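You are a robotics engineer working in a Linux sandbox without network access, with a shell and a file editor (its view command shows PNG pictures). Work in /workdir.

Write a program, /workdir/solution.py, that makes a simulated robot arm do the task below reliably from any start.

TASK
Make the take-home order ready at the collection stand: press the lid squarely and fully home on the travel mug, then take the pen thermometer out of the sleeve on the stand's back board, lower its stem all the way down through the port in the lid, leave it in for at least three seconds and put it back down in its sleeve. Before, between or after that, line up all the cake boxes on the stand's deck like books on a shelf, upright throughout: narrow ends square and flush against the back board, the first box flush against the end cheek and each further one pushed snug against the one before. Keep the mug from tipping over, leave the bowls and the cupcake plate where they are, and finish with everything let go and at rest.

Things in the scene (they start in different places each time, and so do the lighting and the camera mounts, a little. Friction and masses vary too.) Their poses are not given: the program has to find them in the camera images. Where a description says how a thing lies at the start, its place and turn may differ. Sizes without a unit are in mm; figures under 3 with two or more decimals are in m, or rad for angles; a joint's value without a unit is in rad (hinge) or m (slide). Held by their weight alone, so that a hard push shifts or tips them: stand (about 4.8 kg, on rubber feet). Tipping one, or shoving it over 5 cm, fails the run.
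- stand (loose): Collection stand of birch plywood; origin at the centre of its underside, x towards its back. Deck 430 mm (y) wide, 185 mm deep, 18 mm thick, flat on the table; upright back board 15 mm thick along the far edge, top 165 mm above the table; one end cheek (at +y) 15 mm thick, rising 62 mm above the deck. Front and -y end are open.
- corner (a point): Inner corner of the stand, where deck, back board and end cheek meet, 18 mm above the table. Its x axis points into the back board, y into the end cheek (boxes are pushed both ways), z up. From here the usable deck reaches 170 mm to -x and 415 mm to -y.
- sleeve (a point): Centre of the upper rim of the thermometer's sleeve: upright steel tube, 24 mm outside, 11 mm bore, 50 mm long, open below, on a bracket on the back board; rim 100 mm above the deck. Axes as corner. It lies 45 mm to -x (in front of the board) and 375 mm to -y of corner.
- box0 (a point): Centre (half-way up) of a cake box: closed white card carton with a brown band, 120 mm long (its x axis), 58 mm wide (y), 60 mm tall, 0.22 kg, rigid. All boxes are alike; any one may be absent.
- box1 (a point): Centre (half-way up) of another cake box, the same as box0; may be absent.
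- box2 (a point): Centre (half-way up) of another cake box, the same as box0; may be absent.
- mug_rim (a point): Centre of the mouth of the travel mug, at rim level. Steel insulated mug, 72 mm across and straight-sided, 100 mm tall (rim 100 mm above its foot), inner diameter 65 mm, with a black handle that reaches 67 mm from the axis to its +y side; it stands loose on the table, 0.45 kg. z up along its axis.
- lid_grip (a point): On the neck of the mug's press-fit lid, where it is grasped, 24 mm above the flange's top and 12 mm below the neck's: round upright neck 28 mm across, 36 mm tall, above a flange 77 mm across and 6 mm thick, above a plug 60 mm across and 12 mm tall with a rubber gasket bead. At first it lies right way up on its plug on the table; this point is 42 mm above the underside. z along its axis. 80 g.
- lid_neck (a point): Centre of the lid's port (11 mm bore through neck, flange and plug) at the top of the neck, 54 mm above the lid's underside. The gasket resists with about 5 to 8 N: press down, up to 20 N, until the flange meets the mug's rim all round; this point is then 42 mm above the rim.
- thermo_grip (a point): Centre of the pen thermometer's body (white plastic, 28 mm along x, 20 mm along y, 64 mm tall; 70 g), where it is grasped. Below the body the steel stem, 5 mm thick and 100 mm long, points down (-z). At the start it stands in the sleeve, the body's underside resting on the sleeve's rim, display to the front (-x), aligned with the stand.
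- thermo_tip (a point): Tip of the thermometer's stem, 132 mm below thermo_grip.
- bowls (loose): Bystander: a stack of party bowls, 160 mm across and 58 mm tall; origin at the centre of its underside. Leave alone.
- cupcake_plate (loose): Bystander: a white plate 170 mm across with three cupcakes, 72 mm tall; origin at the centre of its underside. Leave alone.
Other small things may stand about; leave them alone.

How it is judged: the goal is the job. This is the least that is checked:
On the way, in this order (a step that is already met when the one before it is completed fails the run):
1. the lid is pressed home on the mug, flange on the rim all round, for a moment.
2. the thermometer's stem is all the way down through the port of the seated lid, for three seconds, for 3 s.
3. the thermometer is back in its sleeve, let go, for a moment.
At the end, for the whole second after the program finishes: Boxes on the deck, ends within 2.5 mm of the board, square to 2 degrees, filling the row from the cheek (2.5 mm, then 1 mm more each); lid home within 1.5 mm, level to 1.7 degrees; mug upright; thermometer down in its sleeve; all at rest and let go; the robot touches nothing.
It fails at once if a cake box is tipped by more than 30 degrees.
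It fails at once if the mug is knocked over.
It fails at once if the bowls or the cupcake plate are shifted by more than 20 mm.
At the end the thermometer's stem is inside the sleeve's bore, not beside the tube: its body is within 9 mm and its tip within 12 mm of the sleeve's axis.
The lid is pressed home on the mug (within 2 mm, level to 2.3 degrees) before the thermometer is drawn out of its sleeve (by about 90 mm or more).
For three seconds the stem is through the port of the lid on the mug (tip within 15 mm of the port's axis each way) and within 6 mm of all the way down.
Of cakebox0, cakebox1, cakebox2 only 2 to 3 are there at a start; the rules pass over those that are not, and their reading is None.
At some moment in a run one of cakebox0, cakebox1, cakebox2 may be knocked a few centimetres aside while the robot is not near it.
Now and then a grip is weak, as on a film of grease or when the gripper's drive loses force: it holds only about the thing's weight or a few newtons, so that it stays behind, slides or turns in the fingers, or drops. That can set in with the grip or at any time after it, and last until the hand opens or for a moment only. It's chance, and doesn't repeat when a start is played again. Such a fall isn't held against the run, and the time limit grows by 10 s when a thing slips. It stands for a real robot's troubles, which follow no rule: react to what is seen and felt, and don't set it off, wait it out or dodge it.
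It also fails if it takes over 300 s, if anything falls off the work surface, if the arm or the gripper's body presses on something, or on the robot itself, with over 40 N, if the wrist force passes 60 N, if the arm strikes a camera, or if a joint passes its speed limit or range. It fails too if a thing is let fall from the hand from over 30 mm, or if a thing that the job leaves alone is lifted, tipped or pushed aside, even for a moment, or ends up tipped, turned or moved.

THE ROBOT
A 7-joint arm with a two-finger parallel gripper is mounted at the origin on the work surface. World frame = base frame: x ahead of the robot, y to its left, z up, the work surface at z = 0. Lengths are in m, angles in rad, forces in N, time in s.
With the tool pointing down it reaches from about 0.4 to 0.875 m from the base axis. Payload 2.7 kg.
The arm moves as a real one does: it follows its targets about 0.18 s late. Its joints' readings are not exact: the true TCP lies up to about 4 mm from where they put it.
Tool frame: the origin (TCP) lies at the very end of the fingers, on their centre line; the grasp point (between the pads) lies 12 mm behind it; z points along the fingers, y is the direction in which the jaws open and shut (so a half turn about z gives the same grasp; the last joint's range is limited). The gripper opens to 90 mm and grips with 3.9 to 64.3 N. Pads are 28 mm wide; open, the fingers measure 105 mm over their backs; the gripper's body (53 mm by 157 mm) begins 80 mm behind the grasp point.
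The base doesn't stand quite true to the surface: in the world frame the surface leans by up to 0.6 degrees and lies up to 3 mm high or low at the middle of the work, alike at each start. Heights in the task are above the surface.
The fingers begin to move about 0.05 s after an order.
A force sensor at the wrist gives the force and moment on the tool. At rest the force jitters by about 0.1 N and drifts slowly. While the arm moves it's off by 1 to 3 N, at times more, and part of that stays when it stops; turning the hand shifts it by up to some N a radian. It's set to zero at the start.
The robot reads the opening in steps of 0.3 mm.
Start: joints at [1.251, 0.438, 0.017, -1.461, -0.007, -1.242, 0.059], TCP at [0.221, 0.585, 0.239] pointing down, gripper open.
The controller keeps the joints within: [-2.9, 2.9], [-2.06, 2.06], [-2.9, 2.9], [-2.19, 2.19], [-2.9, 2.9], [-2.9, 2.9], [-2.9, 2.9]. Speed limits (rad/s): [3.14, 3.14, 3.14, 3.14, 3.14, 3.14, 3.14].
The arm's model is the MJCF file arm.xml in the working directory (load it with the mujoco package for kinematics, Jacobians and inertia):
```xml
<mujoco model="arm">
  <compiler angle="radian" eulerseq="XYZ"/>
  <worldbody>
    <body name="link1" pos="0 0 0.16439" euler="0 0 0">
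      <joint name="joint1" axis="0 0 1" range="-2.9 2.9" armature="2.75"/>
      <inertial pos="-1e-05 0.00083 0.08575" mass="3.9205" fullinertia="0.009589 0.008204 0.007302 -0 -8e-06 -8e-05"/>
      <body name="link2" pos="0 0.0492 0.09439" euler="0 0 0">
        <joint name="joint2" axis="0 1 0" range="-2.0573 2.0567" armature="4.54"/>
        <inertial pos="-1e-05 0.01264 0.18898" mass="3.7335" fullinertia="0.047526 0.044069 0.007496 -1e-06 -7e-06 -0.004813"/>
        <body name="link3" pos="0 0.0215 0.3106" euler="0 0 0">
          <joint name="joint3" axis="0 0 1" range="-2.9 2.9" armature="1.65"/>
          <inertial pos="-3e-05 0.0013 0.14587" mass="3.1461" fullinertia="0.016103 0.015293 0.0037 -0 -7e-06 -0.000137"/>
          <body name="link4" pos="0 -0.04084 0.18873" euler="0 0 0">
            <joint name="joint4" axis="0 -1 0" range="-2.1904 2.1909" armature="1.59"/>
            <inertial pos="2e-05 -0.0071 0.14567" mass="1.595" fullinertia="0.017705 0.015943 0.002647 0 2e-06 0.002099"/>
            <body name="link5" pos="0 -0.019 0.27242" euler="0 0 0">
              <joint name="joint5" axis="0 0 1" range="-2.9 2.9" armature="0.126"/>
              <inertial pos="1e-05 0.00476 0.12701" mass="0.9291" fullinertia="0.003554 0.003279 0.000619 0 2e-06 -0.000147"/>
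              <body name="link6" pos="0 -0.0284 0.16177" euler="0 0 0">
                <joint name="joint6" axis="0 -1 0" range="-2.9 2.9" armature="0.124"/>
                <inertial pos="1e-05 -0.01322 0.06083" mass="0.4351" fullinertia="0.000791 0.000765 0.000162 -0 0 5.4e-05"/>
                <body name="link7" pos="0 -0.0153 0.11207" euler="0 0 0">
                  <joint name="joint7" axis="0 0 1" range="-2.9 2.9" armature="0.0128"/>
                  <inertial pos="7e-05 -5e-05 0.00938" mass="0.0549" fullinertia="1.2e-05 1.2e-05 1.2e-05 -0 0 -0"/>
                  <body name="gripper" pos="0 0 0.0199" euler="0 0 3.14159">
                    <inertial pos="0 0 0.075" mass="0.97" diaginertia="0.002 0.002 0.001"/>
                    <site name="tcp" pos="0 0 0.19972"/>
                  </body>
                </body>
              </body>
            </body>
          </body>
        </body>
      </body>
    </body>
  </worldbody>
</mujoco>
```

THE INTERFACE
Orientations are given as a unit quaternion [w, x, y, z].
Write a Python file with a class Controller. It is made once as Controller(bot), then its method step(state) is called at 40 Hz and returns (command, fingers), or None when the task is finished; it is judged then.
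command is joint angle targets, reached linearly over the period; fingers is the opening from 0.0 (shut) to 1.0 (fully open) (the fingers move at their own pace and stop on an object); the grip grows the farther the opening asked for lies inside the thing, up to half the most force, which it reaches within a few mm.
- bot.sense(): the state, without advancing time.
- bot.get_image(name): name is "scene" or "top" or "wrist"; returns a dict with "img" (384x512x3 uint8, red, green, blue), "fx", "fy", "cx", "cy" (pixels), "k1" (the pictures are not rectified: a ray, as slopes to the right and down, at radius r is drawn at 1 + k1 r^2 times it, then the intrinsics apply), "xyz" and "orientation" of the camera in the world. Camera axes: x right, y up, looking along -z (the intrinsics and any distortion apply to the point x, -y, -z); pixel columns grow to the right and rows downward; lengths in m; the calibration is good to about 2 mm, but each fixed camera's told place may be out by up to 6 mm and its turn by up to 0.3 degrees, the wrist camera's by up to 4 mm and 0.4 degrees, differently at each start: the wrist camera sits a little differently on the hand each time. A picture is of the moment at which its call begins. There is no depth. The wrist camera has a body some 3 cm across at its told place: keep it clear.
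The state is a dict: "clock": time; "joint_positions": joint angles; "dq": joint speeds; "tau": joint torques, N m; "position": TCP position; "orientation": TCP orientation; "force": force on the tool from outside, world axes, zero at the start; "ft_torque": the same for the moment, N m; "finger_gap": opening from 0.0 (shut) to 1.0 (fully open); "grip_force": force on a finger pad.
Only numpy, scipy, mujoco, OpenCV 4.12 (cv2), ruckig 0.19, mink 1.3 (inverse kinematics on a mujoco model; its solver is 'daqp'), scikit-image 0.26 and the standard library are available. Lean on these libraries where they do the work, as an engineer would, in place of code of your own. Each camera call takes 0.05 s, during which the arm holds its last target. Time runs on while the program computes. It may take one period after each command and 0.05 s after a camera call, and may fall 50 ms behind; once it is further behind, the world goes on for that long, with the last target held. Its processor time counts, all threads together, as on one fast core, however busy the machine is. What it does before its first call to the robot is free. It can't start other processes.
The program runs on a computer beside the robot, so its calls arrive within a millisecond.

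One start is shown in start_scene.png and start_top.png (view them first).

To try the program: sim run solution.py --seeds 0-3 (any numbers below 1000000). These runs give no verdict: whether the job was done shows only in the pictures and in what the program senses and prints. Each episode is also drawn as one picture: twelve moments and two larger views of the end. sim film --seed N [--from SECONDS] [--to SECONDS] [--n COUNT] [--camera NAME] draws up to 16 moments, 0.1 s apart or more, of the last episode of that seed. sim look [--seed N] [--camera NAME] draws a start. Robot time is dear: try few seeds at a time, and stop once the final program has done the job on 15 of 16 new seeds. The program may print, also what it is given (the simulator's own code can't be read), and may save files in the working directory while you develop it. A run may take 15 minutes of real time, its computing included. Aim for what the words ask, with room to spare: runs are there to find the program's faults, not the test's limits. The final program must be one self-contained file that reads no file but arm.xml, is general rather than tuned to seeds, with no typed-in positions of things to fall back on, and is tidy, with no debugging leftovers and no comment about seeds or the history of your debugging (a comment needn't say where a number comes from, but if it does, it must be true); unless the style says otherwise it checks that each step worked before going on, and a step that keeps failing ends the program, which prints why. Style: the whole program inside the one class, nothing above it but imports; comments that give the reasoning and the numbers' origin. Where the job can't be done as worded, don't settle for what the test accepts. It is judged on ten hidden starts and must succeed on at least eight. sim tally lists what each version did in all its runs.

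```bash
cd /workdir; ls -la; sim --help; nproc; python -V
```

View /workdir/start_scene.png

View /workdir/start_top.png

```text
total 556
drwxr-xr-x  3 agent agent   4096 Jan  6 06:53 .
drwxr-xr-x 23 root  root    4096 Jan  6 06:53 ..
-rw-r--r--  1 agent agent   2395 Jan  1  1970 arm.xml
drwxr-xr-x  2 agent agent   4096 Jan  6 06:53 pics
-rw-r--r--  1 agent agent 292531 Jan  1  1970 start_scene.png
-rw-r--r--  1 agent agent 254702 Jan  1  1970 start_top.png
usage: sim [-h] {run,look,film,tally} ...

positional arguments:
  {run,look,film,tally}

options:
  -h, --help            show this help message and exit
4
Python 3.13.15
```

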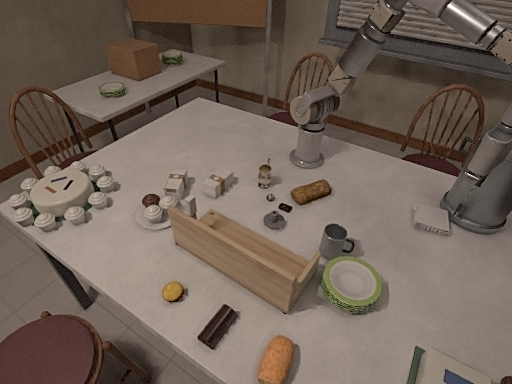

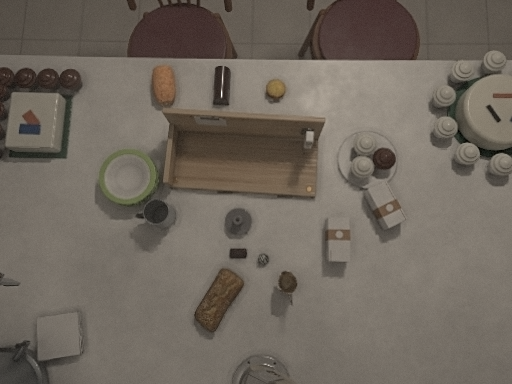

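```bash
cd /workdir; for c in run look film tally; do sim $c --help; done; cat arm.xml | head -5; ls pics; sim look --seed 1; ls pics
```

```text
usage: sim run [-h] [--seeds SEEDS] [--film] program

positional arguments:
  program

options:
  -h, --help     show this help message and exit
  --seeds SEEDS
  --film
usage: sim look [-h] [--seed SEED] [--camera CAMERA]

options:
  -h, --help       show this help message and exit
  --seed SEED
  --camera CAMERA
usage: sim film [-h] [--seed SEED] [--from START] [--to STOP] [--n N]
                [--camera CAMERA]

options:
  -h, --help       show this help message and exit
  --seed SEED
  --from START
  --to STOP
  --n N
  --camera CAMERA
usage: sim tally [-h] [program]

positional arguments:
  program

options:
  -h, --help  show this help message and exit
<mujoco model="arm">
  <compiler angle="radian" eulerseq="XYZ"/>
  <worldbody>
    <body name="link1" pos="0 0 0.16439" euler="0 0 0">
      <joint name="joint1" axis="0 0 1" range="-2.9 2.9" armature="2.75"/>
picture: /workdir/pics/look_1.png
look_1.png
```

```bash
cd /workdir; for s in 2 3 4 5 6 7; do sim look --seed $s --camera top; done; sim look --seed 1 --camera wrist; ls pics; python -c "
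import cv2,glob
for f in sorted(glob.glob('pics/*')): print(f,cv2.imread(f).shape)"
```

View /workdir/pics/look_1.png

```text
picture: /workdir/pics/look_2.png
picture: /workdir/pics/look_3.png
picture: /workdir/pics/look_4.png
picture: /workdir/pics/look_5.png
picture: /workdir/pics/look_6.png
picture: /workdir/pics/look_7.png
picture: /workdir/pics/look_8.png
look_1.png
look_2.png
look_3.png
look_4.png
look_5.png
look_6.png
look_7.png
look_8.png
pics/look_1.png (384, 512, 3)
pics/look_2.png (384, 512, 3)
pics/look_3.png (384, 512, 3)
pics/look_4.png (384, 512, 3)
pics/look_5.png (384, 512, 3)
pics/look_6.png (384, 512, 3)
pics/look_7.png (384, 512, 3)
pics/look_8.png (384, 512, 3)
```

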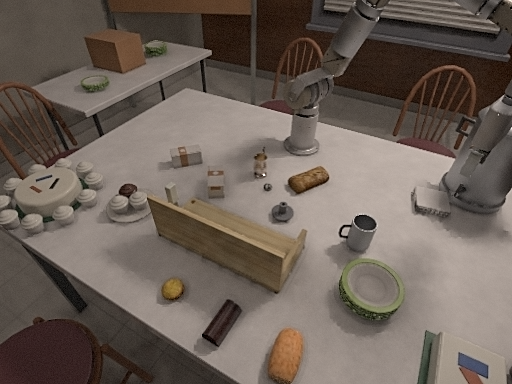

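```bash
cd /workdir; python -c "
import cv2,numpy as np
I=[cv2.imread(f'pics/look_{i}.png') for i in range(2,8)]
cv2.imwrite('m.png',np.vstack([np.hstack(I[:3]),np.hstack(I[3:])]))"
```

View /workdir/m.png

View /workdir/pics/look_8.png

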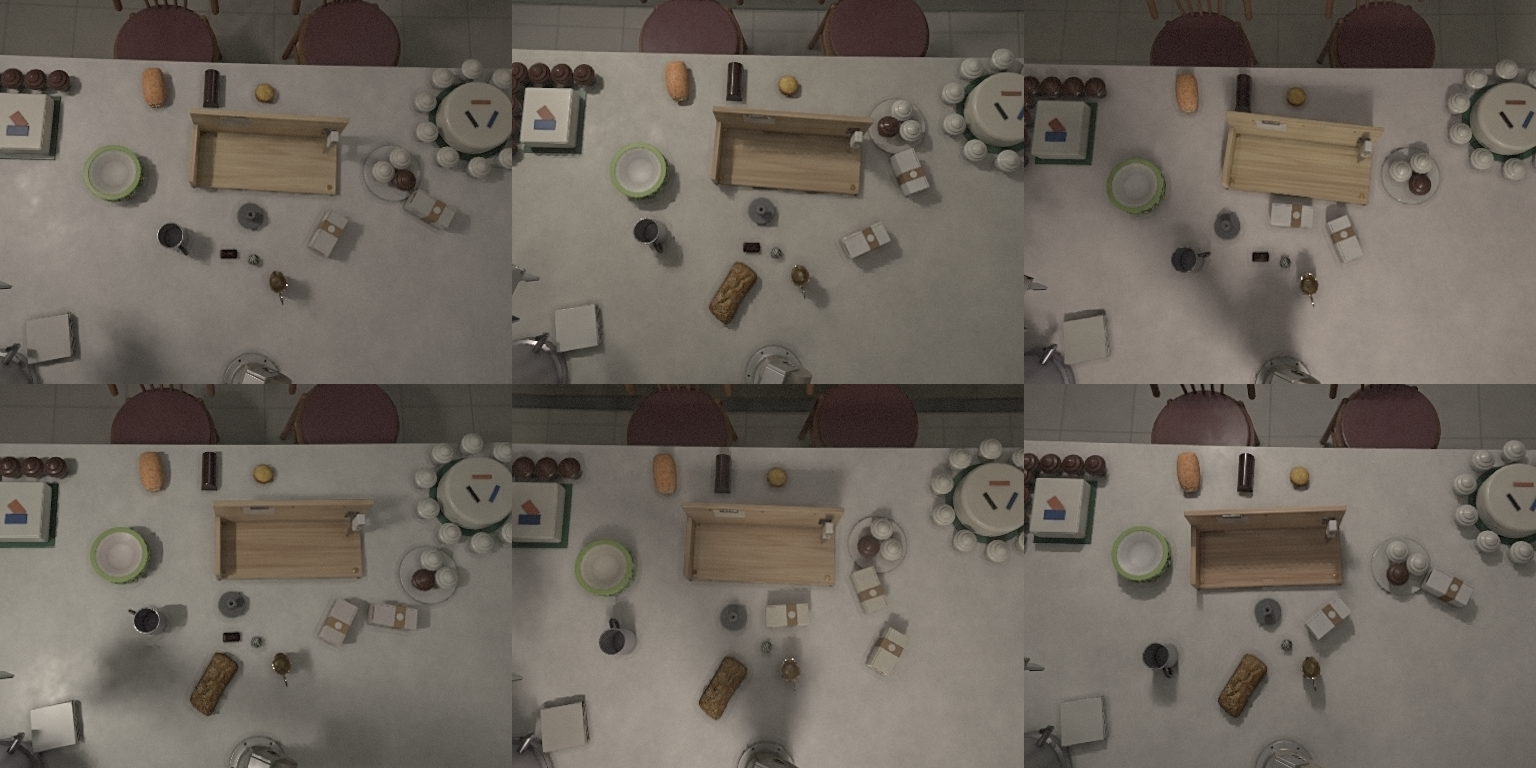

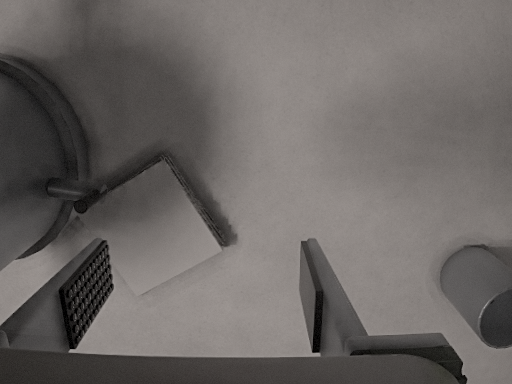

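```bash
cd /workdir; mkdir -p dev data; cat > dev/p0.py <<'E'
import numpy as np, pickle, time
from scipy.spatial.transform import Rotation as R
class Controller:
    def __init__(s,bot):
        s.bot=bot
    def step(s,st):
        np.set_printoptions(precision=4,suppress=True)
        print(st)
        Rt=R.from_quat(st['orientation'],scalar_first=True).as_matrix()
        print(Rt)
        for n in ['scene','top','wrist']:
            d=s.bot.get_image(n)
            print(n,{k:v for k,v in d.items() if k!='img'})
            Rc=R.from_quat(d['orientation'],scalar_first=True).as_matrix()
            print(Rc)
        print(Rt.T@(np.array(d['xyz'])-st['position']),Rt.T@Rc)
        import os; print(os.getcwd(), __file__ if '__file__' in globals() else None)
        return None
E
time sim run dev/p0.py --seeds 0-1
```

```text
seed 0: ran (1.45 s)
  peaks (forces smoothed over 0.04 s; joint_speed as a share of its limit): {'wrist_N': 0.02, 'joint_speed': 0.0}
  printed:
    {'clock': 0.0, 'joint_positions': array([ 1.2511,  0.4393,  0.0166, -1.4622, -0.0073, -1.2418,  0.0585]), 'dq': array([-0.0009, -0.0001, -0.0005, -0.0001,  0.0005,  0.0014,  0.0001]), 'tau': array([  0.1065, -28.5152,  -1.0124,  15.3333,  -0.5292,  -0.016 ,
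             0.0118]), 'position': array([0.2205, 0.5844, 0.2376]), 'orientation': array([ 0.0005,  0.8225,  0.5687, -0.0007]), 'force': array([0., 0., 0.]), 'ft_torque': array([-0.0015, -0.001 , -0.0023]), 'grip_force': 0.0, 'finger_gap': 0.9995424107142857}
    [[ 0.3531  0.9356 -0.0007]
     [ 0.9356 -0.3531 -0.0016]
     [-0.0017 -0.0001 -1.    ]]
    scene {'fx': 303.1072945027258, 'fy': 303.1072945027258, 'cx': 251.03972015255673, 'cy': 198.26019440027866, 'k1': -0.03722606376389235, 'xyz': array([1.1104, 0.387 , 0.7858]), 'orientation': array([0.4481, 0.1925, 0.3392, 0.8044])}
    [[-0.5243 -0.5903  0.6137]
     [ 0.8515 -0.3683  0.3732]
     [ 0.0057  0.7182  0.6958]]
    top {'fx': 426.2214344756839, 'fy': 426.2214344756839, 'cx': 253.7162699760457, 'cy': 190.98545119668643, 'k1': 0.04435163422277622, 'xyz': array([0.312 , 0.0073, 1.2314]), 'orientation': array([-0.7016, -0.0641,  0.0657,  0.7066])}
    [[-0.0073  0.9831 -0.1828]
     [-1.     -0.0069  0.003 ]
     [ 0.0017  0.1828  0.9831]]
    wrist {'fx': 416.16457180143607, 'fy': 416.16457180143607, 'cx': 253.70235067379645, 'cy': 197.39245845021546, 'k1': -0.15063600028014082, 'xyz': array([0.2686, 0.6547, 0.4166]), 'orientation': array([ 0.974 , -0.1383,  0.0252, -0.1779])}
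    [[ 0.9354  0.3395  0.0983]
     [-0.3535  0.8985  0.2604]
     [ 0.0001 -0.2784  0.9605]]
    [ 0.0825  0.0202 -0.1791] [[-0.0004  0.9609  0.2768]
     [ 1.      0.0005 -0.0001]
     [-0.0002  0.2768 -0.9609]]
    /workdir /workdir/dev/p0.py
seed 1: ran (1.45 s)
  peaks (forces smoothed over 0.04 s; joint_speed as a share of its limit): {'wrist_N': 0.02, 'joint_speed': 0.0}
  printed:
    {'clock': 0.0, 'joint_positions': array([ 1.2511,  0.4393,  0.0166, -1.4622, -0.0073, -1.2418,  0.0585]), 'dq': array([-0.0007,  0.0002,  0.0009,  0.0005,  0.0006,  0.0008,  0.0003]), 'tau': array([  0.1082, -28.5023,  -1.0063,  15.3486,  -0.5178,  -0.0111,
             0.0116]), 'position': array([0.2205, 0.5844, 0.2376]), 'orientation': array([ 0.0005,  0.8225,  0.5687, -0.0007]), 'force': array([0., 0., 0.]), 'ft_torque': array([ 0.0023, -0.0052,  0.0015]), 'grip_force': 0.0, 'finger_gap': 0.9995424107142857}
    [[ 0.3531  0.9356 -0.0007]
     [ 0.9356 -0.3531 -0.0016]
     [-0.0017 -0.0001 -1.    ]]
    scene {'fx': 303.1072945027258, 'fy': 303.1072945027258, 'cx': 251.03972015255673, 'cy': 198.26019440027866, 'k1': -0.03722606376389235, 'xyz': array([1.1133, 0.3656, 0.7475]), 'orientation': array([0.4627, 0.2019, 0.3409, 0.7931])}
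    [[-0.4903 -0.5963  0.6356]
     [ 0.8715 -0.3394  0.3539]
     [ 0.0047  0.7275  0.6861]]
    top {'fx': 426.2214344756839, 'fy': 426.2214344756839, 'cx': 253.7162699760457, 'cy': 190.98545119668643, 'k1': 0.04435163422277622, 'xyz': array([0.2944, 0.0179, 1.2524]), 'orientation': array([-0.6967, -0.0688,  0.0669,  0.7109])}
    [[-0.0198  0.9814 -0.1911]
     [-0.9998 -0.0203 -0.0007]
     [-0.0046  0.191   0.9816]]
    wrist {'fx': 416.16457180143607, 'fy': 416.16457180143607, 'cx': 253.70235067379645, 'cy': 197.39245845021546, 'k1': -0.15063600028014082, 'xyz': array([0.2686, 0.6547, 0.4166]), 'orientation': array([ 0.974 , -0.1383,  0.0252, -0.1779])}
    [[ 0.9354  0.3395  0.0983]
     [-0.3535  0.8985  0.2604]
     [ 0.0001 -0.2784  0.9605]]
    [ 0.0825  0.0202 -0.1791] [[-0.0004  0.9609  0.2768]
     [ 1.      0.0005 -0.0001]
     [-0.0002  0.2768 -0.9609]]
    /workdir /workdir/dev/p0.py
2 run

real	0m6.993s
user	0m0.031s
sys	0m0.013s
```

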